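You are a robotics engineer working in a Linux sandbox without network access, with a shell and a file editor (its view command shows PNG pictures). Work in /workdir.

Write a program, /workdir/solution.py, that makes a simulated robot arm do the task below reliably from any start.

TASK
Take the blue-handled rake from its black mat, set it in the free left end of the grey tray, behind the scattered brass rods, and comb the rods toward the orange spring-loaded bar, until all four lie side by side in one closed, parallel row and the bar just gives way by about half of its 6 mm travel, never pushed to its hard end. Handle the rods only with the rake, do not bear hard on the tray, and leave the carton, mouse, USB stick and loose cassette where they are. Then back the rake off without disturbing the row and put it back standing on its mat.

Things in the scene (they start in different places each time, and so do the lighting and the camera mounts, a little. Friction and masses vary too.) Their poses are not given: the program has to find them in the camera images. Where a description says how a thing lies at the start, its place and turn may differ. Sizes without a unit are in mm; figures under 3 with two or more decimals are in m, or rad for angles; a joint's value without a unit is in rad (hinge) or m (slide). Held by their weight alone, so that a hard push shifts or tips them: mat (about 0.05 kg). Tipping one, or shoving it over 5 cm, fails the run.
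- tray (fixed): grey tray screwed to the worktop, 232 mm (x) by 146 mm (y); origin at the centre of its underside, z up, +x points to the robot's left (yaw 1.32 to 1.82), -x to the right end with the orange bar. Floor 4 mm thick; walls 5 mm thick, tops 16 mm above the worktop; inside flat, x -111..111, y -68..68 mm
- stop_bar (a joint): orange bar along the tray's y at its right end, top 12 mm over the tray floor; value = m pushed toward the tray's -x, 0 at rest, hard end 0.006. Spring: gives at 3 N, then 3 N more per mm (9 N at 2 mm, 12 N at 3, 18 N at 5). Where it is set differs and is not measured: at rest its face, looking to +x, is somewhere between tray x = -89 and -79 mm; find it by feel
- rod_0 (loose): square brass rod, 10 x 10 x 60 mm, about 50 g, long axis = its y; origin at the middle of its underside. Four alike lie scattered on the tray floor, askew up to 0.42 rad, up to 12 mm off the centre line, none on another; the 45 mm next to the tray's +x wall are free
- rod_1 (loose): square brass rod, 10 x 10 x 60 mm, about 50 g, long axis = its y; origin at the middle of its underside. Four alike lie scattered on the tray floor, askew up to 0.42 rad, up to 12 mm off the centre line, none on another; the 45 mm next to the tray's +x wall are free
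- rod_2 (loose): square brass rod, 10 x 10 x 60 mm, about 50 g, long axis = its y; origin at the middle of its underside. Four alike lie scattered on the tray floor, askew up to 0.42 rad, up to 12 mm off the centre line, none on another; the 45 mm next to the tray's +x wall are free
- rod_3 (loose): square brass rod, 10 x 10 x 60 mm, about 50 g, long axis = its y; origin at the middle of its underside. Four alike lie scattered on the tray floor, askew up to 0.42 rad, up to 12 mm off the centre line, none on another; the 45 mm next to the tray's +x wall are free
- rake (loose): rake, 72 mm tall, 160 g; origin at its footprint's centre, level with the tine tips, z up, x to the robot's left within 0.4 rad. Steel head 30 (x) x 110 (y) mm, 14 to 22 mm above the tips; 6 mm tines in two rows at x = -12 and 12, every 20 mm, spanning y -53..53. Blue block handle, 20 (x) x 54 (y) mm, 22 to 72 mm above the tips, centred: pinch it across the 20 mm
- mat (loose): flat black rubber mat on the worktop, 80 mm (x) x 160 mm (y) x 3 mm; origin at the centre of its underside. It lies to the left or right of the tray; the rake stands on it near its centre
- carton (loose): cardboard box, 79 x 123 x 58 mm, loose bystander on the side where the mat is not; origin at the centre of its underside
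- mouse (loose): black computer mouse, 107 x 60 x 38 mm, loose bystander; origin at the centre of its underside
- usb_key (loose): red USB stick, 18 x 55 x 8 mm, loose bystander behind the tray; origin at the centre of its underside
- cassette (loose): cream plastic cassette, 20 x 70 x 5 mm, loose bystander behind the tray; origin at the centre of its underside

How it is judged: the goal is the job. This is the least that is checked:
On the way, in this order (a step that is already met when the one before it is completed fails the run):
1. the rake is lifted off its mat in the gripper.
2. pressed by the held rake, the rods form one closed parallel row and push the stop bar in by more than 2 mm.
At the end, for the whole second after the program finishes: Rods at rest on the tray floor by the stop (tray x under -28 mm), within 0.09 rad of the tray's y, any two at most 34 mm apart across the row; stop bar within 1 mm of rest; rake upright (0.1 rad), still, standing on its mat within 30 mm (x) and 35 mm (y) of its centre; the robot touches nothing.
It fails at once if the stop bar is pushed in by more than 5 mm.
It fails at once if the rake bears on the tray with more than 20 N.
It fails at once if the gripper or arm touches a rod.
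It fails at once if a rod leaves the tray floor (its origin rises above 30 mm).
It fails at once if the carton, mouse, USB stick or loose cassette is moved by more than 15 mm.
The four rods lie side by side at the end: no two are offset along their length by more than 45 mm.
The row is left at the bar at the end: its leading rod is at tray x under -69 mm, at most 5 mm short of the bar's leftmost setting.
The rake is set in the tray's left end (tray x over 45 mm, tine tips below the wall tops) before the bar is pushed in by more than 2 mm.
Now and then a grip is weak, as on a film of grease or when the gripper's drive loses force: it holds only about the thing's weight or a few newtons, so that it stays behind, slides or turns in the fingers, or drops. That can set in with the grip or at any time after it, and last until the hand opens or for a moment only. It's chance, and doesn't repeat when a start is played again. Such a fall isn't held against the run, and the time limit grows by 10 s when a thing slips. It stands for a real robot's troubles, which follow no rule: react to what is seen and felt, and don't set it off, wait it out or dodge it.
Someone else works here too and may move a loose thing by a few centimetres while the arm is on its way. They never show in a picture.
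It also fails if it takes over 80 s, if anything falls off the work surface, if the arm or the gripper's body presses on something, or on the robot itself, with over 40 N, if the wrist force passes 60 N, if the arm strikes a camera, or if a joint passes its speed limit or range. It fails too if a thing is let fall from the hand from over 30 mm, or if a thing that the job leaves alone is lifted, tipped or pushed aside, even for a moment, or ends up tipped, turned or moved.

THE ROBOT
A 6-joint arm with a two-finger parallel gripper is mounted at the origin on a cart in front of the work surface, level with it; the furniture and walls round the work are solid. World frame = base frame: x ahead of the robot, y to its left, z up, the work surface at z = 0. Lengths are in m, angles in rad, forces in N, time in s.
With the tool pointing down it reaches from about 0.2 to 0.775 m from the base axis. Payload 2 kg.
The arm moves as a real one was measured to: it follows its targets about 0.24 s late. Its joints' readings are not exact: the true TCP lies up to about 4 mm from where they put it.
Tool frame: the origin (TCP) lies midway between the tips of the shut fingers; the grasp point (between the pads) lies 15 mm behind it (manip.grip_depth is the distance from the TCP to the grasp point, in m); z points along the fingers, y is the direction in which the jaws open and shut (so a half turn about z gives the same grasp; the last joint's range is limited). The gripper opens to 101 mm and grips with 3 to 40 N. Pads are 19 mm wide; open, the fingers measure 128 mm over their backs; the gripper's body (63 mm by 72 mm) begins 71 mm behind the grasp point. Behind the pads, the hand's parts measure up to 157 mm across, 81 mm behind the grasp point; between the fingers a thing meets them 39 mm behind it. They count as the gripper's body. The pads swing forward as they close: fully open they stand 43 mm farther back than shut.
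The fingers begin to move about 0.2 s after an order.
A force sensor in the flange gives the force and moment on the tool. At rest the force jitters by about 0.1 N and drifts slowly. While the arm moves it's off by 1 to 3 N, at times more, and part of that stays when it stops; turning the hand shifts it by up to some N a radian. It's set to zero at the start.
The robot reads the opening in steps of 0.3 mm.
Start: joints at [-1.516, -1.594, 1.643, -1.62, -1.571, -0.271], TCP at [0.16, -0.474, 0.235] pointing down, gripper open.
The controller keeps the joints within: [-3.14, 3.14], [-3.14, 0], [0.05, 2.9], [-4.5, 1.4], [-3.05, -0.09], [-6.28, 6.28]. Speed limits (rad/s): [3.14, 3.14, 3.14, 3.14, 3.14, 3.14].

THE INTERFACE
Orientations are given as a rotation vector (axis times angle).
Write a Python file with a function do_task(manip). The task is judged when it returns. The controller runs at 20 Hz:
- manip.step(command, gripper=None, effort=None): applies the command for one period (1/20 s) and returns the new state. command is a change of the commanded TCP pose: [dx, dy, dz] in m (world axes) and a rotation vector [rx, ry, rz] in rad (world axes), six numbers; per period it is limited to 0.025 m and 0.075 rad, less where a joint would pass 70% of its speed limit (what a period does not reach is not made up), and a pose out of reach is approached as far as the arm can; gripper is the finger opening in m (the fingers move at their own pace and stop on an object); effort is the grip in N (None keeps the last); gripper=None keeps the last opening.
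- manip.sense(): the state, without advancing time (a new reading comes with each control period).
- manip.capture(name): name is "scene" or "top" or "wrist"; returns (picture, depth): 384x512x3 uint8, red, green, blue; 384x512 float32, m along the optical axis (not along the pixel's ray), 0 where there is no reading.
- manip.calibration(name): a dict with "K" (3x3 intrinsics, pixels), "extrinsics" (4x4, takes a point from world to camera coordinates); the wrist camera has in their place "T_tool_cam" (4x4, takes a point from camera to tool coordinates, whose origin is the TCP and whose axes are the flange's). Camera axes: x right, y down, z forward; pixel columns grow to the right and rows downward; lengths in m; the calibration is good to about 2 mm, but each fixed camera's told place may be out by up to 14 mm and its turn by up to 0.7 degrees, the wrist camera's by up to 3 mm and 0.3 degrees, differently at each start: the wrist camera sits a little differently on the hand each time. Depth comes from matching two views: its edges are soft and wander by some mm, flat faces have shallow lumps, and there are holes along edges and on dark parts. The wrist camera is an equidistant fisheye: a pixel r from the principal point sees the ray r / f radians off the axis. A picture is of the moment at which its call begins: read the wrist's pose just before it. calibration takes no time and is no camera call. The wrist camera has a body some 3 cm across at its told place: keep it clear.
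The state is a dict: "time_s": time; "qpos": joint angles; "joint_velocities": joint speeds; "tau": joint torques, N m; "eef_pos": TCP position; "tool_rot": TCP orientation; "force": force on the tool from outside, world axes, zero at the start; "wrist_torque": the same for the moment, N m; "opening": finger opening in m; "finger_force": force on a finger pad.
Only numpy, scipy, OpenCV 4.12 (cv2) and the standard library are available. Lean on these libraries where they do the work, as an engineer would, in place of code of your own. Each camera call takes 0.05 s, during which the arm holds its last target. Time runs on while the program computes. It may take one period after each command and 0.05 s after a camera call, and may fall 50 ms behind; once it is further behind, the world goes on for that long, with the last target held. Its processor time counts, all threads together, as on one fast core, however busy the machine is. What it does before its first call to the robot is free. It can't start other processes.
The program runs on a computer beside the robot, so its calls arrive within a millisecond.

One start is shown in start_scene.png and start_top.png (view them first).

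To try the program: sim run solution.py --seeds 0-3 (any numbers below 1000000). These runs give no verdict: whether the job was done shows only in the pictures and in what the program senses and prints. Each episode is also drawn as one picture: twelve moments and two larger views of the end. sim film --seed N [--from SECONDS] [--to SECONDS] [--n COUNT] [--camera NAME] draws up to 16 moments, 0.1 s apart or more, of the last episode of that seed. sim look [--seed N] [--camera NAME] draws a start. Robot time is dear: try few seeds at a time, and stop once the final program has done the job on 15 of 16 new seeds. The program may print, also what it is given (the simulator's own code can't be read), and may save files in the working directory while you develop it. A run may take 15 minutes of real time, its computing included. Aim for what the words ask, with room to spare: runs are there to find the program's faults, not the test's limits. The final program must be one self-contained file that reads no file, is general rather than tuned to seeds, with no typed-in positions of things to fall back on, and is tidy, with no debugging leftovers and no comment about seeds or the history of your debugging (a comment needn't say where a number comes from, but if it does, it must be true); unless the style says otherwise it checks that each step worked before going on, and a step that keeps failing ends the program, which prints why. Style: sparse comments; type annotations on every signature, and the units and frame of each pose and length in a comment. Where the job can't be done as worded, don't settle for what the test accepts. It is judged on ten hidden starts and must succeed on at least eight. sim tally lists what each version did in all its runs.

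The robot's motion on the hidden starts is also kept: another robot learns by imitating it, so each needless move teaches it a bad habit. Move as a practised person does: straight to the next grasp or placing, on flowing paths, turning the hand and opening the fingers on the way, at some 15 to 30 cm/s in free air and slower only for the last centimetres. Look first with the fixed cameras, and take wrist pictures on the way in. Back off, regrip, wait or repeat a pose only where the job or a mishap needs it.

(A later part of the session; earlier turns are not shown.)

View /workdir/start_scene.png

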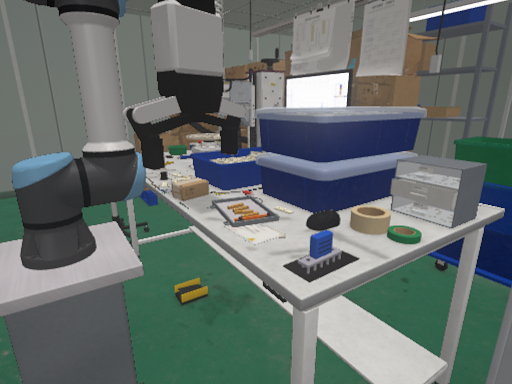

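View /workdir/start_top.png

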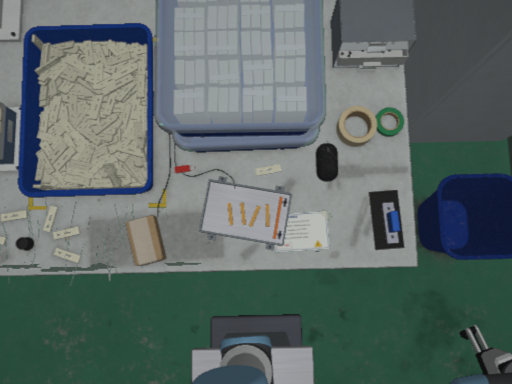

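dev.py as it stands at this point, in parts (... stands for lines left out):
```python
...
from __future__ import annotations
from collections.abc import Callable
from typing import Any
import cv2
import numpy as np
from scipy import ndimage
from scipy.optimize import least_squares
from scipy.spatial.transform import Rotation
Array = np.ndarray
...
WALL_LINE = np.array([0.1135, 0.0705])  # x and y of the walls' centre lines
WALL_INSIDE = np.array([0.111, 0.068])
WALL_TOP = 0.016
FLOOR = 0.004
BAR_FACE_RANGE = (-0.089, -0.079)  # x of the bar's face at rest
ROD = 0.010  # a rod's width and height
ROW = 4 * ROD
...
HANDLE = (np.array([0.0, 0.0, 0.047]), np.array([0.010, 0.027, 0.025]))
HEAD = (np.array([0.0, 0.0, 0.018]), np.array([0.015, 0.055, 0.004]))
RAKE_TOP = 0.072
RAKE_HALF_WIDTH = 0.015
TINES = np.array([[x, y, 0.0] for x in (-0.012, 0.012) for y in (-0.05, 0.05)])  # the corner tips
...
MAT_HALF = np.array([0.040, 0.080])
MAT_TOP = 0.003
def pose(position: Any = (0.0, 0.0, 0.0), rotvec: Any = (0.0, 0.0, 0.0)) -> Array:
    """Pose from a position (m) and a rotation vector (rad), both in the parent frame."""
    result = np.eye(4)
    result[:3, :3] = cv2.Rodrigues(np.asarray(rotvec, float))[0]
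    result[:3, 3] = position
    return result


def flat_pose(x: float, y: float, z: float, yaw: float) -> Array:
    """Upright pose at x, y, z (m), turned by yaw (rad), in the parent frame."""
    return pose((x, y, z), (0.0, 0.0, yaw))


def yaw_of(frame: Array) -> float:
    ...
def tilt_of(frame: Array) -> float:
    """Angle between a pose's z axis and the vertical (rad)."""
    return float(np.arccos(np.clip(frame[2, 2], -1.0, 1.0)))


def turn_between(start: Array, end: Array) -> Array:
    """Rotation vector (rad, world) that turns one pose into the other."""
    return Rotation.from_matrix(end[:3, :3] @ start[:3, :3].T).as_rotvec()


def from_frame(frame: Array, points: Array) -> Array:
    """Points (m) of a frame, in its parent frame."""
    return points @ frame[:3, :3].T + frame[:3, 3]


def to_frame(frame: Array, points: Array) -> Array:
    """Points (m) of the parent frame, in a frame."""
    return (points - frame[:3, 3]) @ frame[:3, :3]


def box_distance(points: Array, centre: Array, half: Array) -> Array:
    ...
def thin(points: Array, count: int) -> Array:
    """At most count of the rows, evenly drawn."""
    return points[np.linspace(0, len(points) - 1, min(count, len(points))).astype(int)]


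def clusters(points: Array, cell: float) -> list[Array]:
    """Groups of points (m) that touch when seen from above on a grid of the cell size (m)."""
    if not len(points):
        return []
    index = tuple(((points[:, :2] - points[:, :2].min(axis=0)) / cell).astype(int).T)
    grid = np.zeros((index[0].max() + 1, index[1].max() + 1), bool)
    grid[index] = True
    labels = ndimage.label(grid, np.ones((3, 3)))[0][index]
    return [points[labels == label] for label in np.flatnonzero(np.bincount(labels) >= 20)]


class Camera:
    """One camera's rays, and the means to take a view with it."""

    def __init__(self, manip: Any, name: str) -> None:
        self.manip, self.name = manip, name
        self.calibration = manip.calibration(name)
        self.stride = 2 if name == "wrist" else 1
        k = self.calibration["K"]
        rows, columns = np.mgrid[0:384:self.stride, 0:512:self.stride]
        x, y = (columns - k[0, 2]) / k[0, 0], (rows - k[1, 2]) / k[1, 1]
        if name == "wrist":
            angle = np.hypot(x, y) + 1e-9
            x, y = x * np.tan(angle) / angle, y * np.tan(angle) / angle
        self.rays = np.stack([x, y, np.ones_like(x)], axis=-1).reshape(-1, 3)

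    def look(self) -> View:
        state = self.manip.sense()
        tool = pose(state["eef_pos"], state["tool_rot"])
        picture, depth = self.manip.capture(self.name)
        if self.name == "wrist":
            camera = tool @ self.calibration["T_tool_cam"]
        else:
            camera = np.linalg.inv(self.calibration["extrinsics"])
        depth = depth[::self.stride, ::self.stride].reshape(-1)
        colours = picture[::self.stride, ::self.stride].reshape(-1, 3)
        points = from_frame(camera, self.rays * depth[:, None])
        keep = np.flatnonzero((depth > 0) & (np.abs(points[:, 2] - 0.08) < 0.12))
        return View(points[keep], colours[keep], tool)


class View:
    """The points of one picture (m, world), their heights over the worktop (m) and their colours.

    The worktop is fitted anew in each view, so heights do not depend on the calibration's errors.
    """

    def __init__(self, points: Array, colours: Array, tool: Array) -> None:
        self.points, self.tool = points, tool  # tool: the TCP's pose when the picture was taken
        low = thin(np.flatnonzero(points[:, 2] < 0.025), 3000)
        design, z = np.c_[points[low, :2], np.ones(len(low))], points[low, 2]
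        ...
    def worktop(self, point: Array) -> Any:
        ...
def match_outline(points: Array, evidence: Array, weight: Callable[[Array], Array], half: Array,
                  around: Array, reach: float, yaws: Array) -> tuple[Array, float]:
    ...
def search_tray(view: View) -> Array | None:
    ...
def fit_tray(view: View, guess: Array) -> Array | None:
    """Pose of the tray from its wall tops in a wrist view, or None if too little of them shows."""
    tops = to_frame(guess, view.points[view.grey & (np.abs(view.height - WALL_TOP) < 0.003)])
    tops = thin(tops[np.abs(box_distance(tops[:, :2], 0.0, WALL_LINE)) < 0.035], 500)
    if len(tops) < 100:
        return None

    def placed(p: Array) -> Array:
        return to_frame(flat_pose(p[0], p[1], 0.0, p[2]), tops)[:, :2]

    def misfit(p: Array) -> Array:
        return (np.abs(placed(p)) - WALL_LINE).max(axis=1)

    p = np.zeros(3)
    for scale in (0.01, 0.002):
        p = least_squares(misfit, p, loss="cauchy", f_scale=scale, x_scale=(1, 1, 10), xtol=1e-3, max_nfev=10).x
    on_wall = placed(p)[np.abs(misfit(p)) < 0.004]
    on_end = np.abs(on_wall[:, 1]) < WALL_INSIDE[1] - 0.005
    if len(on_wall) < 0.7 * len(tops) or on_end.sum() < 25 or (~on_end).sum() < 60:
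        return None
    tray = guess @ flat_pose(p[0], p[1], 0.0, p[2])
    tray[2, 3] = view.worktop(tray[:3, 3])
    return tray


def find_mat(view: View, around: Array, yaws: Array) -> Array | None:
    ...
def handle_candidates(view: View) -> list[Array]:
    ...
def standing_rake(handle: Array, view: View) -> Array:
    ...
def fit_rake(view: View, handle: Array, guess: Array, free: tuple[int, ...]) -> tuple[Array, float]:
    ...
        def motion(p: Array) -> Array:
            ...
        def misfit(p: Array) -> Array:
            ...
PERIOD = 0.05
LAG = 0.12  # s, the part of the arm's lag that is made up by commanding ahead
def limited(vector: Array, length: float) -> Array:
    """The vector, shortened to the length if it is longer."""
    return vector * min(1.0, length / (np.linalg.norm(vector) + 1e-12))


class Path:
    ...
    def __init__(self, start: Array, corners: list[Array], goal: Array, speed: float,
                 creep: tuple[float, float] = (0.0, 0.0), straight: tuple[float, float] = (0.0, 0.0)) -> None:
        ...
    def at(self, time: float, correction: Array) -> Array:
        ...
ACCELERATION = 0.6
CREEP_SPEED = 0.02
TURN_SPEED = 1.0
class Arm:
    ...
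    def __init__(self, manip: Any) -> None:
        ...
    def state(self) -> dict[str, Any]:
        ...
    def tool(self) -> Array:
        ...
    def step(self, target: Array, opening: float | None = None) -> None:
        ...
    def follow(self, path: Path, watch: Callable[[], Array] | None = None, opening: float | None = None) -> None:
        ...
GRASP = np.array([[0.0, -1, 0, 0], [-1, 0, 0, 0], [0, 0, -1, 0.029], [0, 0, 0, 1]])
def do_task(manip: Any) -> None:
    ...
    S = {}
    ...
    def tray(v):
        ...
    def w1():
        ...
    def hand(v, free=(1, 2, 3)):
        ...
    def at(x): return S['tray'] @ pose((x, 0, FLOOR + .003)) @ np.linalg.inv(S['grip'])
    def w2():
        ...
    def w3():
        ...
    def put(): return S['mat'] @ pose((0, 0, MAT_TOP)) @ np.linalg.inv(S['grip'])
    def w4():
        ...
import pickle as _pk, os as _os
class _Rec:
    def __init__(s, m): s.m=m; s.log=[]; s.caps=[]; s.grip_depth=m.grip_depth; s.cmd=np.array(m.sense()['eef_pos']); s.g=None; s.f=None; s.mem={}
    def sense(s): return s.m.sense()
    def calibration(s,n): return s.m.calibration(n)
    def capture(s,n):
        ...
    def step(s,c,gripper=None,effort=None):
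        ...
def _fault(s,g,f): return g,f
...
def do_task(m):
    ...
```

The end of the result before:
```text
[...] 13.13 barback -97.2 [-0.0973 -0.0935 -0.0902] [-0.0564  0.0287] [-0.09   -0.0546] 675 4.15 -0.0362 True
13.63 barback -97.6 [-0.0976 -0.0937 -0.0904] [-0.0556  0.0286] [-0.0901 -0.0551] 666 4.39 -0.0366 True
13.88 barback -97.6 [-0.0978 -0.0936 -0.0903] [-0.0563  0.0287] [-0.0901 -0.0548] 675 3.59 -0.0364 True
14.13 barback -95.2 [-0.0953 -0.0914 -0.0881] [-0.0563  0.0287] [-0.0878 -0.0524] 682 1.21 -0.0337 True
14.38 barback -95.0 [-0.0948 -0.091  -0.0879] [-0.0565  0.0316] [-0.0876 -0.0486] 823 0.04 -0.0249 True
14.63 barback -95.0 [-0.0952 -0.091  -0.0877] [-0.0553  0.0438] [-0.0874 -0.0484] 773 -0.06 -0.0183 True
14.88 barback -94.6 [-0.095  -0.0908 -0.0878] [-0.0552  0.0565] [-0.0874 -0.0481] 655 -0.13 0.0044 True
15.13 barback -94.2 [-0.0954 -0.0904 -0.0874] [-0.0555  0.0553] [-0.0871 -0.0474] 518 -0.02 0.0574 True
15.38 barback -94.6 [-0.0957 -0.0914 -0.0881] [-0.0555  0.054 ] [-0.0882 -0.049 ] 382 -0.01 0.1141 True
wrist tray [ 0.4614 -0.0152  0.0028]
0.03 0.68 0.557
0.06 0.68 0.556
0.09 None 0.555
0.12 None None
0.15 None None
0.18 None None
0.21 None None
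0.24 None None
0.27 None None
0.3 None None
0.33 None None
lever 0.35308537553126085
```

```bash
cd /workdir; cat > solution.py <<'E'
"""Comb four brass rods against a spring-loaded bar with a rake, then stand the rake on its mat.

Lengths are in m, angles in rad, forces in N and times in s. A pose is a 4x4 matrix that takes
points from a thing's own frame to the world frame, unless its comment names another frame.
"""
from __future__ import annotations

from collections import deque
from collections.abc import Callable
from typing import Any

import cv2
import numpy as np
from scipy import ndimage
from scipy.optimize import least_squares
from scipy.spatial import cKDTree
from scipy.spatial.transform import Rotation

Array = np.ndarray
UP = np.array([0.0, 0.0, 1.0])

# Tray frame, m.
WALL_LINE = np.array([0.1135, 0.0705])  # x and y of the walls' centre lines
WALL_INSIDE = np.array([0.111, 0.068])
WALL_TOP = 0.016
FLOOR = 0.004
BAR_FACE_LEFTMOST = -0.079
BAR_THICKNESS = 0.008
ROD = 0.010  # a rod's width and height
ROW = 4 * ROD
HOVER = 0.003  # tine tips over the floor while combing
LANES = (0.0, 0.008, -0.008)  # the rake's y on successive tries

# Rake frame, m; a box is (centre, half size).
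HANDLE = (np.array([0.0, 0.0, 0.047]), np.array([0.010, 0.027, 0.025]))
HEAD = (np.array([0.0, 0.0, 0.018]), np.array([0.015, 0.055, 0.004]))
RAKE_TOP = 0.072
RAKE_HALF_WIDTH = 0.015
TINE_TIPS = np.array([[x, y, 0.0] for x in (-0.012, 0.012) for y in (-0.05, 0.05)])
PINCH = np.array([[0.0, -1, 0, 0], [-1, 0, 0, 0], [0, 0, -1, 0.029], [0, 0, 0, 1]])  # the TCP's pose

# Mat frame, m.
MAT_HALF = np.array([0.040, 0.080])
MAT_TOP = 0.003

PERIOD = 0.05  # s
LEAD = 0.11  # s of the arm's lag made up by commanding ahead
STEPS_PER_LOOK = 3
FREE_SPEED, CARRY_SPEED, COMB_SPEED, CREEP_SPEED = 0.28, 0.22, 0.08, 0.025  # m/s
TURN_SPEED = 1.0  # rad/s
ACCELERATION = 0.6  # m/s^2
CARRY_HEIGHT = 0.055  # m, tine tips over the worktop; clears the tray and the mouse
OPEN, WIDE_OPEN = 0.048, 0.076  # m, finger openings for the handle's thickness and its length
EFFORT = 40.0  # N

PRESS_FORCE = 12.3  # N: the bar at half its travel, and the rods' drag
PRESS_GAIN = 0.001  # m/s of advance for each N still missing
SENSOR_LEVER = 0.356  # m from the force sensor to the rods, measured as moment over force

MAX_MISHAPS = 8
TIME_LIMIT = 72.0  # s


class Mishap(Exception):
    """A step went wrong in a way that the job can recover from."""


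class Failure(Exception):
    """The job cannot go on."""


# Geometry

def pose(position: Any = (0.0, 0.0, 0.0), rotvec: Any = (0.0, 0.0, 0.0)) -> Array:
    """Pose from a position (m) and a rotation vector (rad), both in the parent frame."""
    result = np.eye(4)
    result[:3, :3] = cv2.Rodrigues(np.array(rotvec, float))[0]
    result[:3, 3] = position
    return result


def flat_pose(x: float, y: float, z: float, yaw: float) -> Array:
    """Upright pose at x, y, z (m), turned by yaw (rad), in the parent frame."""
    return pose((x, y, z), yaw * UP)


def yaw_of(frame: Array) -> float:
    """Heading of a pose's x axis (rad, world)."""
    return float(np.arctan2(frame[1, 0], frame[0, 0]))


def tilt_of(frame: Array) -> float:
    """Angle between a pose's z axis and the vertical (rad)."""
    return float(np.arccos(np.clip(frame[2, 2], -1.0, 1.0)))


def turn_between(start: Array, end: Array) -> Array:
    """Rotation vector (rad, world) that turns one pose into the other."""
    return Rotation.from_matrix(end[:3, :3] @ start[:3, :3].T).as_rotvec()


def from_frame(frame: Array, points: Array) -> Array:
    """Points (m) of a frame, in its parent frame."""
    return points @ frame[:3, :3].T + frame[:3, 3]


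def to_frame(frame: Array, points: Array) -> Array:
    """Points (m) of the parent frame, in a frame."""
    return (points - frame[:3, 3]) @ frame[:3, :3]


def box_distance(points: Array, centre: Array | float, half: Array) -> Array:
    """Signed distance (m) from points to a box or rectangle that is given in their frame."""
    excess = np.abs(points - centre) - half
    return np.linalg.norm(np.maximum(excess, 0.0), axis=-1) + np.minimum(excess.max(axis=-1), 0.0)


def limited(vector: Array, length: float) -> Array:
    """The vector, shortened to the length if it is longer."""
    return vector * min(1.0, length / (np.linalg.norm(vector) + 1e-12))


def thin(rows: Array, count: int) -> Array:
    """At most count of the rows, evenly drawn."""
    return rows[np.linspace(0, len(rows) - 1, min(count, len(rows))).astype(int)]


# Seeing

class View:
    """The points of one picture (m, world), their heights over the worktop (m) and their colours.

    The worktop is fitted anew in each view, so that the calibration's errors drop out of the heights.
    """

    def __init__(self, points: Array, colours: Array, tool: Array) -> None:
        self.points = points
        self.tool = tool  # the TCP's pose when the picture was taken
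        low = thin(np.flatnonzero(points[:, 2] < 0.025), 3000)
        if len(low) < 200:
            raise Mishap("the worktop is out of sight")
        design, z = np.c_[points[low, :2], np.ones(len(low))], points[low, 2]
        self.plane = np.array([0.0, 0.0, np.percentile(z, 35)])
        for band in (0.005, 0.003, 0.002, 0.0015):
            flat = np.abs(design @ self.plane - z) < band
            self.plane = np.linalg.lstsq(design[flat], z[flat], rcond=None)[0]
        self.height = points[:, 2] - self.worktop(points)

        white_balance = np.diag(150.0 / np.median(colours[low[flat]], axis=0))
        hue, saturation, value = cv2.cvtColor(cv2.transform(colours[None], white_balance), cv2.COLOR_RGB2HSV)[0].T
        warm = (hue < 27) & (saturation > 80) & (value > 70)
        self.orange = warm & (hue < 16)
        self.brass = warm & (hue >= 16)
        self.blue = (hue > 98) & (hue < 122) & (saturation > 110) & (value > 45)
        self.dark = (value < 80) & ~self.blue
        self.grey = (saturation < 70) & (value > 60)

    def worktop(self, points: Array) -> Any:
        """World z (m) of the worktop under world points (m)."""
        return points[..., :2] @ self.plane[:2] + self.plane[2]

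    def level(self, colour: Array, height: float, frame: Array) -> Array:
        """The points of a colour at a height over the worktop (m), in a frame."""
        return to_frame(frame, self.points[colour & (np.abs(self.height - height) < 0.0025)])


class Camera:
    """One of the robot's cameras."""

    def __init__(self, manip: Any, name: str) -> None:
        self.manip, self.name = manip, name
        self.calibration = manip.calibration(name)
        self.stride = 2 if name == "wrist" else 1
        k = self.calibration["K"]
        rows, columns = np.mgrid[0:384:self.stride, 0:512:self.stride]
        x, y = (columns - k[0, 2]) / k[0, 0], (rows - k[1, 2]) / k[1, 1]
        if name == "wrist":
            angle = np.hypot(x, y) + 1e-9
            x, y = x * np.tan(angle) / angle, y * np.tan(angle) / angle
        self.rays = np.stack([x, y, np.ones_like(x)], axis=-1).reshape(-1, 3)  # camera frame, unit depth

    def look(self) -> View:
        state = self.manip.sense()
        tool = pose(state["eef_pos"], state["tool_rot"])
        picture, depth = self.manip.capture(self.name)
        if self.name == "wrist":
            camera = tool @ self.calibration["T_tool_cam"]
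        else:
            camera = np.linalg.inv(self.calibration["extrinsics"])
        depth = depth[::self.stride, ::self.stride].reshape(-1)
        colours = picture[::self.stride, ::self.stride].reshape(-1, 3)
        points = from_frame(camera, self.rays * depth[:, None])
        keep = np.flatnonzero((depth > 0) & (points[:, 2] > -0.04) & (points[:, 2] < 0.2))
        return View(points[keep], colours[keep], tool)


def clusters(points: Array, cell: float) -> list[Array]:
    """Groups of points (m, world) that touch when seen from above on a grid of the cell size (m)."""
    if not len(points):
        return []
    index = tuple(((points[:, :2] - points[:, :2].min(axis=0)) / cell).astype(int).T)
    grid = np.zeros((index[0].max() + 1, index[1].max() + 1), bool)
    grid[index] = True
    labels = ndimage.label(grid, np.ones((3, 3)))[0][index]
    return [points[labels == label] for label in np.flatnonzero(np.bincount(labels) >= 20)]


def match_rectangle(points: Array, evidence: Array, half: Array, profile: Callable[[Array], Array],
                    around: Array, yaws: Array) -> tuple[Array, float]:
    """Best upright pose of a rectangle (half size, m) near a world point (m), and its score.

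    profile maps the signed distance from the outline (m) to the weight of the points' evidence there.
    """
    cell, slack = 0.004, 18
    size = np.ceil((half + 0.016) / cell).astype(int)
    grid = np.stack(np.mgrid[-size[0]:size[0] + 1, -size[1]:size[1] + 1], axis=-1) * cell
    template = profile(box_distance(grid, 0.0, half)).astype(np.float32)
    template /= template[template > 0].sum()

    middle = int(np.linalg.norm(size + slack))
    side = 2 * middle + 1
    index = np.rint((points[:, :2] - around[:2]) / cell).astype(int) + middle
    inside = ((index >= 0) & (index < side)).all(axis=1)
    index = index[inside] @ (side, 1)
    raster = np.bincount(index, evidence[inside], side**2) / np.bincount(index, None, side**2).clip(1)
    raster = raster.reshape(side, side).astype(np.float32)

    best = (np.eye(4), -np.inf)
    for yaw in yaws:
        frame = flat_pose(around[0], around[1], 0.0, yaw)
        turn = frame[:2, :2]
        warp = np.c_[turn[::-1, ::-1], (middle - turn @ (size + slack))[::-1]]
        window = cv2.warpAffine(raster, warp, tuple(2 * (size + slack)[::-1] + 1),
                                flags=cv2.INTER_LINEAR | cv2.WARP_INVERSE_MAP)
        _, score, _, (column, row) = cv2.minMaxLoc(cv2.matchTemplate(window, template, cv2.TM_CCORR))
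        if score > best[1]:
            best = (frame @ pose(((row - slack) * cell, (column - slack) * cell, 0.0)), score)
    return best


def search_tray(view: View) -> Array | None:
    """Rough pose of the tray: the ring of walls round the rods and the bar."""
    def ridge(distance: Array) -> Array:
        return np.select([np.abs(distance) < 0.004, np.abs(distance) < 0.012], [1.0, -0.5])

    contents = view.points[(view.brass | view.orange) & (np.abs(view.height - 0.012) < 0.008)]
    low = view.height < 0.03
    for group in sorted(clusters(contents, 0.03), key=len, reverse=True)[:4]:
        tray, score = match_rectangle(view.points[low], view.height[low].clip(0.0, WALL_TOP) / WALL_TOP, WALL_LINE,
                                      ridge, group.mean(axis=0), np.pi / 2 + np.linspace(-0.27, 0.27, 15))
        if score > 0.14:
            return tray
    return None


def fit_tray(view: View, guess: Array) -> Array | None:
    """Pose of the tray from its wall tops in a wrist view, or None if too little of them shows."""
    tops = view.level(view.grey, WALL_TOP, guess)
    tops = thin(tops[np.abs(box_distance(tops[:, :2], 0.0, WALL_LINE)) < 0.035], 500)
    if len(tops) < 100:
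        return None

    def placed(shift: Array) -> Array:
        return to_frame(flat_pose(shift[0], shift[1], 0.0, shift[2]), tops)[:, :2]

    def misfit(shift: Array) -> Array:
        return (np.abs(placed(shift)) - WALL_LINE).max(axis=1)

    shift = np.zeros(3)  # x, y (m) and yaw (rad) in the guess's frame
    for scale in (0.01, 0.002):
        shift = least_squares(misfit, shift, loss="cauchy", f_scale=scale, x_scale=(1, 1, 10),
                              xtol=1e-3, max_nfev=10).x
    on_wall = placed(shift)[np.abs(misfit(shift)) < 0.004]
    on_end = np.abs(on_wall[:, 1]) < WALL_INSIDE[1] - 0.005
    if len(on_wall) < 0.7 * len(tops) or on_end.sum() < 25 or (~on_end).sum() < 60:
        return None
    tray = guess @ flat_pose(shift[0], shift[1], 0.0, shift[2])
    tray[2, 3] = view.worktop(tray[:3, 3])
    return tray


def find_mat(view: View, around: Array, yaws: Array, least_score: float) -> Array | None:
    """Pose of the mat near a world point (m), at one of the yaws (rad)."""
    def patch(distance: Array) -> Array:
        return np.select([distance < 0.0, distance < 0.012], [1.0, -1.0])

    low = view.height < 0.012
    mat, score = match_rectangle(view.points[low], np.where(view.dark[low], 1.0, -1.0), MAT_HALF, patch, around, yaws)
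    mat[2, 3] = view.worktop(mat[:3, 3])
    return mat if score > least_score else None


def find_handles(view: View) -> list[Array]:
    """The blue point groups (m, world) of about the size of the rake's handle."""
    groups = clusters(view.points[view.blue & (view.height > 0.004) & (view.height < 0.16)], 0.005)
    return [group for group in groups if 0.035 < np.linalg.norm(np.ptp(group[:, :2], axis=0)) < 0.11]


def guess_standing(handle: Array) -> Array:
    """Rough pose of a rake taken to be upright, from its handle's points (m, world)."""
    level = np.percentile(handle[:, 2], 90)
    top = handle[handle[:, 2] > level - 0.012, :2]
    across = np.linalg.eigh(np.cov(top.T))[1][:, 0]
    return flat_pose(*top.mean(axis=0), level - RAKE_TOP, np.arctan2(across[1], across[0]) % np.pi)


def guess_fallen(handle: Array) -> list[Array]:
    """The four rough rake poses that put a broad side of the handle on its points (m, world)."""
    middle = handle.mean(axis=0)
    normal, *in_plane = np.linalg.eigh(np.cov(handle.T))[1].T
    normal = normal * np.copysign(1.0, normal[2])
    face = pose(middle)
    face[:3, :3] = np.c_[normal, in_plane[0], np.cross(normal, in_plane[0])]
    centre, _, degrees = cv2.minAreaRect(to_frame(face, handle)[:, 1:].astype(np.float32))
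    return [face @ pose((-HANDLE[1][0], *centre), (np.radians(degrees + quarter), 0.0, 0.0)) @ pose(-HANDLE[0])
            for quarter in (0, 90, 180, 270)]


def fit_rake(view: View, handle: Array, guess: Array,
             free: tuple[int, ...] = (0, 1, 2, 3, 4, 5)) -> tuple[Array, float, int]:
    """Rake pose fitted to its handle's points (m, world) and its head, the misfit (m) and the head's point count.

    free picks, from the shifts along and the turns about the rake's x, y and z, those that may change.
    """
    handle = thin(handle, 200)
    steel = view.points[view.grey & (view.height > 0.007)]
    steel = steel[np.abs(steel - guess[:3, 3]).max(axis=1) < 0.1]

    def head_points(rake: Array, band: float) -> Array:
        near = to_frame(rake, steel)
        return near[(np.abs(box_distance(near, *HEAD)) < band) & (np.abs(near[:, 1]) > HANDLE[1][1] + 0.004)]

    def motion(values: Array) -> Array:
        full = np.zeros(6)
        full[list(free)] = values
        return pose(HANDLE[0] + full[:3], full[3:] / HANDLE[1][1]) @ pose(-HANDLE[0])

    def misfit(values: Array, points: Array, centres: Array, halves: Array) -> Array:
        return np.r_[box_distance(to_frame(motion(values), points), centres, halves), 0.1 * values]

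    rake = guess
    for band in (0.0, 0.008, 0.003):
        head = thin(head_points(rake, band), 120)
        boxes = (np.repeat([a, b], (len(handle), len(head)), axis=0) for a, b in zip(HANDLE, HEAD))
        fit = least_squares(misfit, np.zeros(len(free)), args=(np.r_[to_frame(rake, handle), head], *boxes),
                            loss="soft_l1", f_scale=0.001, x_scale=0.01, ftol=1e-2, max_nfev=10)
        rake = rake @ motion(fit.x)
    return rake, float(np.abs(fit.fun).mean()), len(head_points(rake, 0.002))


# Moving

class Path:
    """A timed TCP path between two poses by way of corners (m, world), which it rounds off.

    It creeps over the first and last stretches named in creep (m), and turns the hand only between
    the first and last stretches named in steady (m).
    """

    def __init__(self, start: Array, corners: list[Array], goal: Array, speed: float,
                 creep: tuple[float, float] = (0.0, 0.0), steady: tuple[float, float] = (0.0, 0.0)) -> None:
        self.start, self.goal, self.turn = start, goal, turn_between(start, goal)
        s, line = self.rounded(np.array([start[:3, 3], *corners, goal[:3, 3]]))

        bend = np.linalg.norm(np.gradient(np.gradient(line, s, axis=0), s, axis=0), axis=1)
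        v = np.minimum(speed, np.sqrt(ACCELERATION / (bend + 1e-6)))
        v[(s < creep[0]) | (s > s[-1] - creep[1])] = CREEP_SPEED
        v[[0, -1]] = 0.0
        ramp = 2 * ACCELERATION * s
        v = np.sqrt(np.minimum(np.minimum.accumulate(v**2 - ramp) + ramp,
                               np.minimum.accumulate((v**2 + ramp)[::-1])[::-1] - ramp).clip(0.0))
        times = np.r_[0.0, np.cumsum(2 * np.diff(s) / (v[1:] + v[:-1]))]

        turning = np.interp([min(steady[0], 0.4 * s[-1]), s[-1] - min(steady[1], 0.4 * s[-1])], s, times)
        turned = np.interp(times, turning, (0.0, 1.0))
        times += turned * max(0.0, np.linalg.norm(self.turn) / TURN_SPEED - np.ptp(turning)) + PERIOD

        self.duration = times[-1] + PERIOD
        self.times, tick = np.linspace(0.0, self.duration, 500, retstep=True)
        track = np.stack([np.interp(self.times, times, column) for column in np.c_[line, turned].T], axis=1)
        smooth = ndimage.gaussian_filter1d(track, PERIOD / tick, axis=0, mode="nearest")
        self.track = smooth + LEAD * np.gradient(smooth, tick, axis=0)
        self.track[-1] = track[-1]

    @staticmethod
    def rounded(nodes: Array) -> tuple[Array, Array]:
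        """Evenly spaced arc lengths (m) and points (m, world) along a polyline with its corners rounded."""
        u = np.linspace(0.0, 1.0, 60)[:, None]
        pieces = [nodes[:1]]
        for i in range(1, len(nodes) - 1):
            before = limited((nodes[i - 1] - nodes[i]) * (1.0 if i == 1 else 0.5), 0.08)
            after = limited((nodes[i + 1] - nodes[i]) * (1.0 if i == len(nodes) - 2 else 0.5), 0.08)
            pieces.append(nodes[i] + before * (1 - u)**2 + after * u**2)
        line = np.concatenate([*pieces, nodes[-1:]])
        along = np.r_[0.0, np.cumsum(np.linalg.norm(np.diff(line, axis=0), axis=1) + 1e-7)]
        s = np.linspace(0.0, along[-1], 400)
        return s, np.stack([np.interp(s, along, column) for column in line.T], axis=1)

    def at(self, time: float, correction: Array) -> Array:
        """Pose to command at a time (s), shifted (m, world) and turned (rad, world) by the correction."""
        *position, turned = (np.interp(time, self.times, column) for column in self.track.T)
        result = pose(rotvec=correction[3:]) @ pose(rotvec=turned * self.turn) @ self.start
        result[:3, 3] = position + correction[:3]
        return result


class Arm:
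    """The arm and its gripper."""

    def __init__(self, manip: Any) -> None:
        self.manip = manip
        self.target = self.tool  # the TCP pose last commanded
        self.opening = self.state["opening"]  # m, last commanded

    @property
    def state(self) -> dict[str, Any]:
        return self.manip.sense()

    @property
    def time(self) -> float:
        return self.state["time_s"]

    @property
    def tool(self) -> Array:
        """The TCP's measured pose."""
        state = self.state
        return pose(state["eef_pos"], state["tool_rot"])

    def step(self, target: Array) -> bool:
        """Command one period's move toward a TCP pose; True if that was all of the way."""
        shift = limited(target[:3, 3] - self.target[:3, 3], 0.023)
        turn = limited(turn_between(self.target, target), 0.072)
        self.manip.step(np.r_[shift, turn], gripper=self.opening, effort=EFFORT)
        position = self.target[:3, 3] + shift
        self.target = pose(rotvec=turn) @ self.target
        self.target[:3, 3] = position
        return np.allclose(self.target, target, atol=1e-6)

    def hold(self, duration: float, until: Callable[[dict[str, Any]], bool] | None = None) -> bool:
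        """Keep still for a time (s) or until the state meets a condition; True if it did."""
        for _ in range(round(duration / PERIOD)):
            if until and until(self.state):
                return True
            self.step(self.target)
        return False

    def halt(self, run_on: float = 0.5) -> None:
        """Stop after a share of the way that has been commanded and not yet travelled."""
        tool = self.tool
        stop = pose(rotvec=run_on * turn_between(tool, self.target)) @ tool
        stop[:3, 3] = tool[:3, 3] + run_on * (self.target[:3, 3] - tool[:3, 3])
        while not self.step(stop):
            pass

    def follow(self, path: Path, watch: Callable[[], Array] | None = None,
               guard: Callable[[], None] | None = None) -> None:
        """Follow a path. watch takes a picture and returns the TCP's goal pose; guard runs each period."""
        goal, correction = path.goal, np.zeros(6)
        forces = deque([self.state["force"]], maxlen=8)
        began, clock, steps = self.time - PERIOD, 0.0, 0
        while True:
            elapsed = self.time - began - clock
            clock += elapsed
            left = path.duration - clock
            owed = np.r_[goal[:3, 3] - path.goal[:3, 3], turn_between(path.goal, goal)] - correction
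            if left < 0.8 and np.linalg.norm(owed[:2]) > 0.009:
                raise Mishap("the goal moved at the last moment")
            correction += owed * min(1.0, elapsed / max(left - 0.9, 0.2))
            if self.step(path.at(clock, correction)) and left <= 0.0:
                return
            jolt = self.state["force"] - np.median(forces, axis=0)
            forces.append(self.state["force"])
            if jolt[2] > 7.0 or np.linalg.norm(jolt) > 18.0:
                self.halt(run_on=-0.2)
                raise Mishap("the hand bumped into something")
            if guard:
                guard()
            steps += 1
            if watch and steps % STEPS_PER_LOOK == 0 and left > 0.15:
                goal = watch()


# The job

class Job:
    """What is known of the scene, and the steps of the job."""

    def __init__(self, manip: Any) -> None:
        self.arm = Arm(manip)
        self.wrist = Camera(manip, "wrist")
        self.tray, self.mat, self.rake = np.eye(4), np.eye(4), np.eye(4)  # poses
        self.clutter = np.zeros((0, 3))  # m: world x, y counted from the tray's centre, and height
        self.bar_face = BAR_FACE_LEFTMOST  # m, tray x
        self.last_rod = WALL_INSIDE[0] - 0.045  # m, tray x of the rods' leftmost point
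        self.grip: Array | None = None  # the held rake's pose in the tool frame
        self.first_grip = np.eye(4)  # the same, as the fingers closed
        self.tray_fitted = self.slipping = self.lost = self.set_in = self.combed = self.done = False
        self.jams = 0
        self.survey(Camera(manip, "top").look())

    def run(self) -> None:
        mishaps = 0
        while not self.done:
            if self.arm.time > TIME_LIMIT:
                raise Failure("out of time")
            try:
                self.next_step()()
            except Mishap as mishap:
                self.arm.halt()
                print(f"{self.arm.time:.1f} s: {mishap}")
                mishaps += 1
                if mishaps > MAX_MISHAPS:
                    raise Failure(f"too many mishaps, the last: {mishap}") from mishap

    def next_step(self) -> Callable[[], None]:
        if self.grip is not None:
            if self.slipping:
                return self.set_aside
            return self.put_back if self.combed else self.comb
        if self.lost:
            return self.search_rake
        if tilt_of(self.rake) > 0.8:
            return self.stand_up
        return self.withdraw if self.combed and self.rake_is_home() else self.fetch

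    # Keeping track

    def survey(self, view: View) -> None:
        """Find the tray, the rake and its mat from above."""
        tray = search_tray(view)
        if tray is None:
            raise Failure("the tray was not found")
        for handle in find_handles(view):
            rake = guess_standing(handle)
            mat = find_mat(view, rake[:3, 3], np.pi / 2 + np.linspace(-0.5, 0.5, 11), 0.55)
            if mat is not None:
                break
        else:
            raise Failure("no rake was found on a mat")
        others = np.linalg.norm(view.points[:, :2] - rake[:2, 3], axis=1) > 0.065
        self.clutter = np.c_[view.points[:, :2] - tray[:2, 3], view.height][others & (view.height > 0.012)]
        mat[2, 3], rake[2, 3] = 0.0, MAT_TOP
        self.tray, self.mat, self.rake = tray, mat, rake

    def obstacles(self, height: float) -> cKDTree:
        """World x, y (m) of what stands higher than a height (m), placed by way of the tray."""
        points = self.clutter[self.clutter[:, 2] > height, :2]
        points = points[np.abs(points).max(axis=1) < 0.55]
        return cKDTree(points + self.tray[:2, 3], balanced_tree=False)

    def contents(self, view: View) -> tuple[float, float] | None:
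        """Tray x (m) of the bar's face and of the rods' leftmost point, if a view shows them well."""
        bar, rods = view.level(view.orange, WALL_TOP, self.tray), view.level(view.brass, FLOOR + ROD, self.tray)
        bar, rods = (p[box_distance(p[:, :2], 0.0, WALL_INSIDE) < 0.0, 0] for p in (bar, rods))
        bar = bar[bar < BAR_FACE_LEFTMOST + 0.003]
        if len(bar) < 80 or len(rods) < 150:
            return None
        return float(np.median(bar)) + BAR_THICKNESS / 2, float(np.percentile(rods, 99.3))

    def track_tray(self, view: View) -> None:
        """Update the tray and its contents; a finished row that has come apart reopens the job."""
        tray = fit_tray(view, self.tray)
        if tray is None:
            return
        self.tray, self.tray_fitted = tray, True
        seen = self.contents(view)
        if seen is not None:
            self.bar_face, self.last_rod = seen
            if self.combed and self.last_rod - self.bar_face > ROW + 0.0035:
                self.combed = False
                raise Mishap("the row has come apart")

    def track_mat(self, view: View, tolerance: float) -> None:
        """Update the mat's height, and its place if that is off by more than a tolerance (m)."""
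        if np.linalg.norm(view.tool[:2, 3] - self.mat[:2, 3]) > 0.25:
            return
        mat = find_mat(view, self.mat[:3, 3], yaw_of(self.mat) + np.linspace(-0.14, 0.14, 5), 0.75)
        if mat is not None and np.abs(mat[:2, 3] - self.mat[:2, 3]).max() >= tolerance:
            self.mat = mat
        self.mat[2, 3] = view.worktop(self.mat[:3, 3])

    def track_rake(self, view: View, reach: float = 0.09) -> bool:
        """Update the free rake's pose if it shows within reach (m) of where it was; True if it does."""
        expected = from_frame(self.rake, HANDLE[0])
        handles = [h for h in find_handles(view) if np.linalg.norm(h.mean(axis=0)[:2] - expected[:2]) < reach]
        handle = max(handles, key=len, default=())
        if len(handle) < 150:
            return False
        guesses = [guess_standing(handle) if tilt_of(self.rake) < 0.1 else self.rake]
        if self.lost:
            guesses = [guess_standing(handle), *guess_fallen(handle)]
        fits = [fit_rake(view, handle, guess) for guess in guesses]
        fits = [(support, rake) for rake, misfit, support in fits if misfit < 0.0012 and support >= 25
                and -0.004 < from_frame(rake, TINE_TIPS)[:, 2].min() - view.worktop(rake[:3, 3]) < 0.04]
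        if not fits:
            return False
        rake = max(fits, key=lambda fit: fit[0])[1]
        if rake[1, 0] < 0.0:
            rake = rake @ pose(rotvec=np.pi * UP)
        if tilt_of(rake) < 0.08:
            centre = from_frame(rake, HANDLE[0])
            rake = flat_pose(*(centre - HANDLE[0]), yaw_of(rake))
        self.rake = rake
        return True

    def track_grip(self, view: View, free: tuple[int, ...] = (1, 2, 3)) -> None:
        """Update the rake's pose in the hand, where the pads leave it free to slide and to swing."""
        guess = view.tool @ self.grip
        blue = to_frame(guess, view.points[view.blue])
        blue = blue[(np.abs(blue[:, 0]) < 0.016) & (np.abs(blue[:, 1]) < 0.045) & (np.abs(blue[:, 2] - 0.03) < 0.06)]
        if len(blue) < 150:
            self.lose_rake()
        rake, misfit, _ = fit_rake(view, from_frame(guess, blue),
                                   guess @ pose((np.percentile(blue[:, 2], 85) - RAKE_TOP) * UP), free)
        if misfit > 0.002:
            self.lose_rake()
        self.rake, self.grip = rake, np.linalg.inv(view.tool) @ rake

    def watch_grip(self, view: View) -> None:
        self.track_grip(view)
        slide = from_frame(self.grip, TINE_TIPS) - from_frame(self.first_grip, TINE_TIPS)
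        if np.linalg.norm(slide, axis=1).max() > 0.0028:
            self.note_slip("the rake slid in the fingers")

    def feel_grip(self) -> None:
        state = self.arm.state
        if state["opening"] < 0.015:
            self.lose_rake()
        if state["finger_force"] < EFFORT / 2 or state["opening"] > 0.023:
            self.note_slip("the grip went weak")

    def note_slip(self, reason: str) -> None:
        if not self.slipping:
            self.slipping = True
            raise Mishap(reason)

    def lose_rake(self) -> None:
        self.rake = flat_pose(*self.arm.tool[:2, 3], 0.0, yaw_of(self.rake))
        self.grip, self.lost = None, True
        raise Mishap("the rake has left the fingers")

    def rake_is_home(self) -> bool:
        x, y, z = to_frame(self.mat, self.rake[:3, 3])
        on_mat = box_distance(to_frame(self.mat, from_frame(self.rake, TINE_TIPS))[:, :2], 0.0, MAT_HALF).max() < 0.0
        return bool(on_mat and abs(x) < 0.02 and abs(y) < 0.025 and z < 0.007 and tilt_of(self.rake) < 0.08)

    def in_tray(self, rake: Array) -> bool:
        """Whether a rake pose has all its tines within the walls and left of the rods."""
        tips = to_frame(self.tray, from_frame(rake, TINE_TIPS))
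        return bool(box_distance(tips[:, :2], 0.0, WALL_INSIDE).max() < 0.0 and tips[:, 0].mean() > self.last_rod)

    def home_spot(self) -> Array:
        """The rake's pose standing in the middle of its mat."""
        return self.mat @ pose(MAT_TOP * UP)

    def entry_spot(self) -> Array:
        """The rake's pose hovering in the tray's left end, clear of both the wall and the rods."""
        x = max((self.last_rod + WALL_INSIDE[0]) / 2, WALL_INSIDE[0] - 2 * RAKE_HALF_WIDTH)
        if x + RAKE_HALF_WIDTH > WALL_INSIDE[0] - 0.002:
            raise Failure("there is no room for the rake behind the rods")
        return self.tray @ pose((x, LANES[self.jams % len(LANES)], FLOOR + HOVER))

    # Ways

    def reach(self, goal: Array, opening: float, watch: Callable[[], Array]) -> None:
        """Bring the fingers, opened to a width (m), to a TCP pose round the handle, along their own axis."""
        self.arm.opening = opening
        start, back = self.arm.target, -goal[:3, 2]
        x, y, _ = to_frame(goal, start[:3, 3])
        corners = []
        if abs(x) > 0.02 or abs(y) > 0.008 or np.linalg.norm(turn_between(start, goal)) > 0.25:
            corners = [goal[:3, 3] + 0.12 * back, goal[:3, 3] + 0.03 * back]
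            if start[2, 3] < corners[0][2] - 0.03:
                corners.insert(0, start[:3, 3] - start[:3, 2] * (corners[0][2] - start[2, 3]))
        steady = (0.04 if len(corners) == 3 else 0.0, 0.07)
        self.arm.follow(Path(start, corners, goal, FREE_SPEED, creep=(0.0, 0.002), steady=steady), watch)

    def detour(self, start: Array, end: Array) -> list[Array]:
        """A world x, y (m) to pass between two rake poses, if anything tall is near the straight way."""
        tall = self.obstacles(CARRY_HEIGHT - 0.01)
        a, b = start[:2, 3], end[:2, 3]
        sideways = np.array([a[1] - b[1], b[0] - a[0]]) / np.linalg.norm(b - a)
        u = np.linspace(0.0, 1.0, 25)
        yaws = yaw_of(start) + u * (yaw_of(end) - yaw_of(start))
        arms = np.c_[-np.sin(yaws), np.cos(yaws)] * np.linspace(-0.05, 0.05, 5)[:, None, None]

        def clearance(share: float, offset: float) -> Array:
            centres = a + np.outer(u, b - a) + np.outer(np.interp(u, (0.0, share, 1.0), (0.0, offset, 0.0)), sideways)
            return tall.query(centres + arms, distance_upper_bound=0.04)[0].min(axis=0).clip(max=0.04)

        straight = clearance(0.5, 0.0)
        wanted = min(straight[0], straight[-1]) - 0.003
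        options = [(share, sign * offset) for offset in (0.0, 0.015, 0.03, 0.045, 0.06)
                   for sign in (1, -1) for share in (0.5, 0.7, 0.3)]
        share, offset = max(options, key=lambda option: min(clearance(*option).min(), wanted))
        return [a + share * (b - a) + offset * sideways] if offset else []

    def carry(self, spot: Callable[[], Array], observe: Callable[[View], None], back_off: float = 0.0) -> None:
        """Carry the rake to the pose that spot returns, first backing off along the tray's x (m)."""
        def watch() -> Array:
            view = self.wrist.look()
            self.watch_grip(view)
            observe(view)
            return spot() @ np.linalg.inv(self.grip)

        start, goal = self.arm.target, spot() @ np.linalg.inv(self.grip)
        rake, lift_off = start @ self.grip, start[:3, 3] + back_off * self.tray[:3, 0]
        corners = [lift_off] if back_off else []
        if np.linalg.norm(rake[:2, 3] - spot()[:2, 3]) > 0.005:
            z = goal[2, 3] - spot()[2, 3] + self.tray[2, 3] + CARRY_HEIGHT
            if start[2, 3] < z - 0.03:
                corners.append(lift_off + 0.012 * UP)
            over = [lift_off[:2], *self.detour(rake, spot()), goal[:2, 3]]
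            corners += [np.r_[xy, z] for xy in over] + [goal[:3, 3] + 0.012 * UP]
        path = Path(start, corners, goal, CARRY_SPEED, creep=(0.006 if back_off else 0.002, 0.005),
                    steady=(back_off + 0.025, 0.035))
        self.arm.follow(path, watch, self.feel_grip)

    def close(self, width: float) -> bool:
        """Close the fingers; True if they hold something of about the width (m) firmly."""
        self.arm.opening = 0.0
        firm = self.arm.hold(1.0, lambda state: state["finger_force"] > 0.7 * EFFORT)
        return firm and abs(self.arm.state["opening"] - width) < 0.004

    def release(self, opening: float = OPEN) -> None:
        """Open the fingers to a width (m)."""
        self.arm.opening = opening
        self.grip = None
        if not self.arm.hold(1.5, lambda state: state["opening"] > opening - 0.012):
            raise Mishap("the fingers did not open")

    # Steps

    def fetch(self) -> None:
        """Pinch the standing rake's handle."""
        def pinch() -> Array:
            return self.rake @ pose(0.025 * tilt_of(self.rake) * UP) @ PINCH

        def watch() -> Array:
            nonlocal last_seen
            view = self.wrist.look()
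            self.track_tray(view)
            if self.track_rake(view):
                last_seen = self.arm.time
                self.track_mat(view, 0.0)
            elif self.arm.time - last_seen > 0.5 and np.linalg.norm(view.tool[:3, 3] - pinch()[:3, 3]) < 0.15:
                self.lost = True
                raise Mishap("the rake is not where it was")
            return pinch()

        last_seen = self.arm.time
        self.reach(pinch(), OPEN, watch)
        if not self.close(2 * HANDLE[1][0]):
            self.lost = True
            raise Mishap("the fingers did not get a firm hold")
        view = self.wrist.look()
        self.grip = np.linalg.inv(pose(0.025 * tilt_of(self.rake) * UP) @ PINCH)
        self.track_grip(view, free=(0, 1, 2, 3))
        self.first_grip, self.slipping = self.grip, False

    def comb(self) -> None:
        """Set the rake in behind the rods, unless it is there, and press them against the bar."""
        rake = self.arm.target @ self.grip
        x, y, z = to_frame(self.tray, rake[:3, 3])
        if self.set_in and z < FLOOR + ROD and self.in_tray(rake):
            x = min(x + 0.006, WALL_INSIDE[0] - RAKE_HALF_WIDTH - 0.005)
            goal = self.tray @ pose((x, LANES[self.jams % len(LANES)], FLOOR + HOVER)) @ np.linalg.inv(self.grip)
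            self.arm.follow(Path(self.arm.target, [], goal, CREEP_SPEED, steady=(0.002, 0.0)), guard=self.feel_grip)
        else:
            self.carry(self.entry_spot, self.track_tray)
            if not self.tray_fitted:
                raise Failure("the wrist camera did not find the tray")
            self.set_in = True
        self.press()

        view = self.wrist.look()
        self.watch_grip(view)
        seen = self.contents(view)
        if seen is None:
            raise Mishap("the row cannot be seen")
        give, width = self.bar_face - seen[0], to_frame(self.tray, self.rake[:3, 3])[0] - RAKE_HALF_WIDTH - seen[0]
        if width > ROW + 0.003 or give < 0.002:
            self.jams += 1
            raise Mishap(f"the row is {width * 1e3:.0f} mm wide and the bar gave {give * 1e3:.1f} mm")
        print(f"{self.arm.time:.1f} s: the row is closed and the bar gave {give * 1e3:.1f} mm")
        self.combed, self.last_rod = True, self.bar_face + ROW

    def press(self) -> None:
        """Sweep along the tray, slow down where the row should close, and stop by feel."""
        start, ahead, across = self.arm.target, -self.tray[:3, 0], self.tray[:3, 1]
        front = to_frame(self.tray, (start @ self.grip)[:3, 3])[0] - RAKE_HALF_WIDTH  # m, tray x
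        tare = self.arm.state
        travel, speed, steps, last = 0.0, 0.0, 0, self.arm.time - PERIOD
        while True:
            state = self.arm.state
            # The moment reads the push far more steadily than the force, which only backs it up.
            push = max((tare["wrist_torque"] - state["wrist_torque"]) @ across / SENSOR_LEVER,
                       (tare["force"] - state["force"]) @ ahead - 3.0)
            if push > PRESS_FORCE - 0.7:
                break
            travelled = (state["eef_pos"] - start[:3, 3]) @ ahead
            free_way = front - self.bar_face - ROW
            if travelled > free_way + 0.007:
                raise Mishap("the bar does not push back")

            wanted = PRESS_GAIN * (PRESS_FORCE + 1.0 - push)
            if push < 3.5:
                wanted += max(0.0, free_way - travel - 0.003) / 0.25
            else:
                travel = min(travel, travelled + 0.005)
            elapsed, last = state["time_s"] - last, state["time_s"]
            speed = min(wanted, COMB_SPEED, speed + ACCELERATION * elapsed / 2)
            travel += speed * elapsed
            self.arm.step(pose(travel * ahead) @ start)
            self.feel_grip()
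            steps += 1
            if steps % STEPS_PER_LOOK == 0:
                view = self.wrist.look()
                self.watch_grip(view)
                seen = self.contents(view)
                if seen is not None and push < 2.0 and travelled < free_way - 0.001:
                    self.bar_face, self.last_rod = seen
        self.arm.hold(2 * PERIOD)

    def put_back(self) -> None:
        """Let the bar come back, lift the rake out and stand it on its mat."""
        def observe(view: View) -> None:
            self.track_tray(view)
            self.track_mat(view, 0.009)

        self.carry(self.home_spot, observe, back_off=self.way_back())
        self.rake = self.home_spot()
        self.release()

    def way_back(self) -> float:
        """How far (m) along the tray's x the held rake must go to stand well clear of the row."""
        x, y, z = to_frame(self.tray, (self.arm.target @ self.grip)[:3, 3])
        gap = x - RAKE_HALF_WIDTH - (self.bar_face + ROW)
        return 0.012 - gap if z < FLOOR + ROD and abs(y) < WALL_INSIDE[1] and -0.012 < gap < 0.006 else 0.0

    def withdraw(self) -> None:
        """Lift the open hand off the rake and see that all is in order."""
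        start = self.arm.target
        rise = max(0.0, self.rake[2, 3] + RAKE_TOP + 0.025 - start[2, 3])
        self.arm.follow(Path(start, [], pose(-rise * start[:3, 2]) @ start, CARRY_SPEED))
        view = self.wrist.look()
        self.track_tray(view)
        self.track_mat(view, 0.009)
        self.lost = not self.track_rake(view)
        if self.lost or not self.rake_is_home():
            raise Mishap("the rake is not standing on its mat")
        self.done = True

    # Recovering

    def set_aside(self) -> None:
        """Put a slipping rake down on the nearest flat place and let go, so as to grip it afresh."""
        if self.way_back():
            start = self.arm.target
            self.arm.follow(Path(start, [], pose(self.way_back() * self.tray[:3, 0]) @ start, CREEP_SPEED))
        view = self.wrist.look()
        self.track_grip(view)
        x, y = (self.arm.target @ self.grip)[:2, 3]
        below = flat_pose(x, y, view.worktop(self.rake[:3, 3]), yaw_of(self.rake))
        tips = from_frame(below, TINE_TIPS)
        on_mat = box_distance(to_frame(self.mat, tips)[:, :2], 0.0, MAT_HALF) < 0.0
        by_tray = box_distance(to_frame(self.tray, tips)[:, :2], 0.0, WALL_LINE).min() < 0.025
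        if self.in_tray(below):
            spot = below @ pose(FLOOR * UP)
        elif on_mat.all():
            spot = below @ pose(MAT_TOP * UP)
        elif not (on_mat.any() or by_tray or self.obstacles(0.012).query(tips[:, :2])[0].min() < 0.03):
            spot = below
        else:
            spot = min(self.home_spot(), self.entry_spot() @ pose(-HOVER * UP),
                       key=lambda place: np.linalg.norm(place[:2, 3] - (x, y)))
        if from_frame(self.rake, TINE_TIPS)[:, 2].min() > spot[2, 3] + 0.001:
            self.carry(lambda: spot, self.track_tray)
        self.release()
        self.lost = True

    def search_rake(self) -> None:
        """Find the rake however it lies, from higher up if it does not show from here."""
        self.release(max(OPEN, self.arm.opening))
        self.arm.hold(2 * PERIOD)
        for _ in range(3):
            view = self.wrist.look()
            if self.track_rake(view, reach=0.25):
                self.lost = False
                self.track_tray(view)
                return
            start = self.arm.target
            rise = np.clip(0.2 - start[2, 3], 0.0, 0.06)
            self.arm.follow(Path(start, [], pose(rise * (UP - (0.2, 0.0, 0.0)) ) @ start, CARRY_SPEED))
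        raise Failure("the rake cannot be found")

    def stand_up(self) -> None:
        """Take a fallen rake by its handle's narrow sides, with the hand aslant, and stand it on its mat."""
        def pinch() -> Array:
            side = np.copysign(1.0, self.rake[2, 0])
            tips = np.array([side * 0.001, 0.0, 0.045])  # m, rake frame
            tips[0] += side * max(0.0, self.tray[2, 3] + WALL_TOP + 0.009 - from_frame(self.rake, tips)[2])
            slanted = self.rake @ pose(tips, (0.0, side * np.pi / 4, 0.0)) @ pose(rotvec=(0.0, np.pi, 0.0))
            options = (slanted @ pose(0.008 * UP, turn * UP) for turn in (0.0, np.pi))
            return min(options, key=lambda option: np.linalg.norm(turn_between(first, option)))

        def watch() -> Array:
            self.track_rake(self.wrist.look())
            return pinch()

        first = self.arm.target
        self.reach(pinch(), WIDE_OPEN, watch)
        held = self.close(2 * HANDLE[1][1])
        view = self.wrist.look()
        self.track_rake(view)
        self.lost = True
        if not held:
            raise Mishap("the fingers did not get hold of the fallen rake")
        start = self.arm.target
        spots = (self.home_spot() @ pose(0.001 * UP, turn * UP) @ np.linalg.inv(self.rake) @ view.tool
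                 for turn in (0.0, np.pi))
        goal = min(spots, key=lambda spot: np.linalg.norm(turn_between(start, spot)))
        corners = [np.r_[place[:2, 3], goal[2, 3] + 0.08] for place in (start, goal)] + [goal[:3, 3] + 0.02 * UP]
        self.arm.follow(Path(start, corners, goal, CARRY_SPEED, creep=(0.002, 0.008), steady=(0.05, 0.04)))
        self.rake = self.home_spot()
        self.release(WIDE_OPEN)
        above = self.rake @ pose(0.09 * UP) @ PINCH
        self.arm.follow(Path(goal, [goal[:3, 3] + 0.08 * UP], above, CARRY_SPEED, steady=(0.04, 0.0)))


def do_task(manip: Any) -> None:
    try:
        Job(manip).run()
    except (Failure, Mishap) as failure:
        print(f"Stopped: {failure}")
    else:
        print("Done: the rods lie in a closed row at the bar and the rake stands on its mat.")
E
cat > mk.sh <<'E'
cat solution.py rec.txt $1 > dev.py
E
sh mk.sh; sim run dev.py --seeds 2-5
```

```text
seed 2: ran (16.76 s, 0.11 s of it while the program computed)
  peaks (forces smoothed over 0.04 s; joint_speed as a share of its limit): {'wrist_N': 13.18, 'joint_speed': 0.31}
  printed:
    10.7 s: the row is closed and the bar gave 3.5 mm
    Done: the rods lie in a closed row at the bar and the rake stands on its mat.
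    rec 6329 end 15.4
seed 3: ran (15.32 s, 0.07 s of it while the program computed)
  peaks (forces smoothed over 0.04 s; joint_speed as a share of its limit): {'wrist_N': 13.13, 'joint_speed': 0.31}
  printed:
    9.7 s: the row is closed and the bar gave 3.2 mm
    Done: the rods lie in a closed row at the bar and the rake stands on its mat.
    rec 7028 end 14.02
seed 4: ran (14.3 s)
  peaks (forces smoothed over 0.04 s; joint_speed as a share of its limit): {'wrist_N': 12.97, 'joint_speed': 0.23}
  printed:
    8.8 s: the row is closed and the bar gave 3.2 mm
    Done: the rods lie in a closed row at the bar and the rake stands on its mat.
    rec 9174 end 13.0
seed 5: ran (14.17 s, 0.07 s of it while the program computed)
  peaks (forces smoothed over 0.04 s; joint_speed as a share of its limit): {'wrist_N': 13.04, 'joint_speed': 0.2}
  printed:
    8.8 s: the row is closed and the bar gave 3.3 mm
    Done: the rods lie in a closed row at the bar and the rake stands on its mat.
    rec 9688 end 12.87
seed 2 drawn, picture: /workdir/pics/film_19_2.png
seed 3 drawn, picture: /workdir/pics/film_19_3.png
seed 4 drawn, picture: /workdir/pics/film_19_4.png
seed 5 drawn, picture: /workdir/pics/film_19_5.png
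4 run
```

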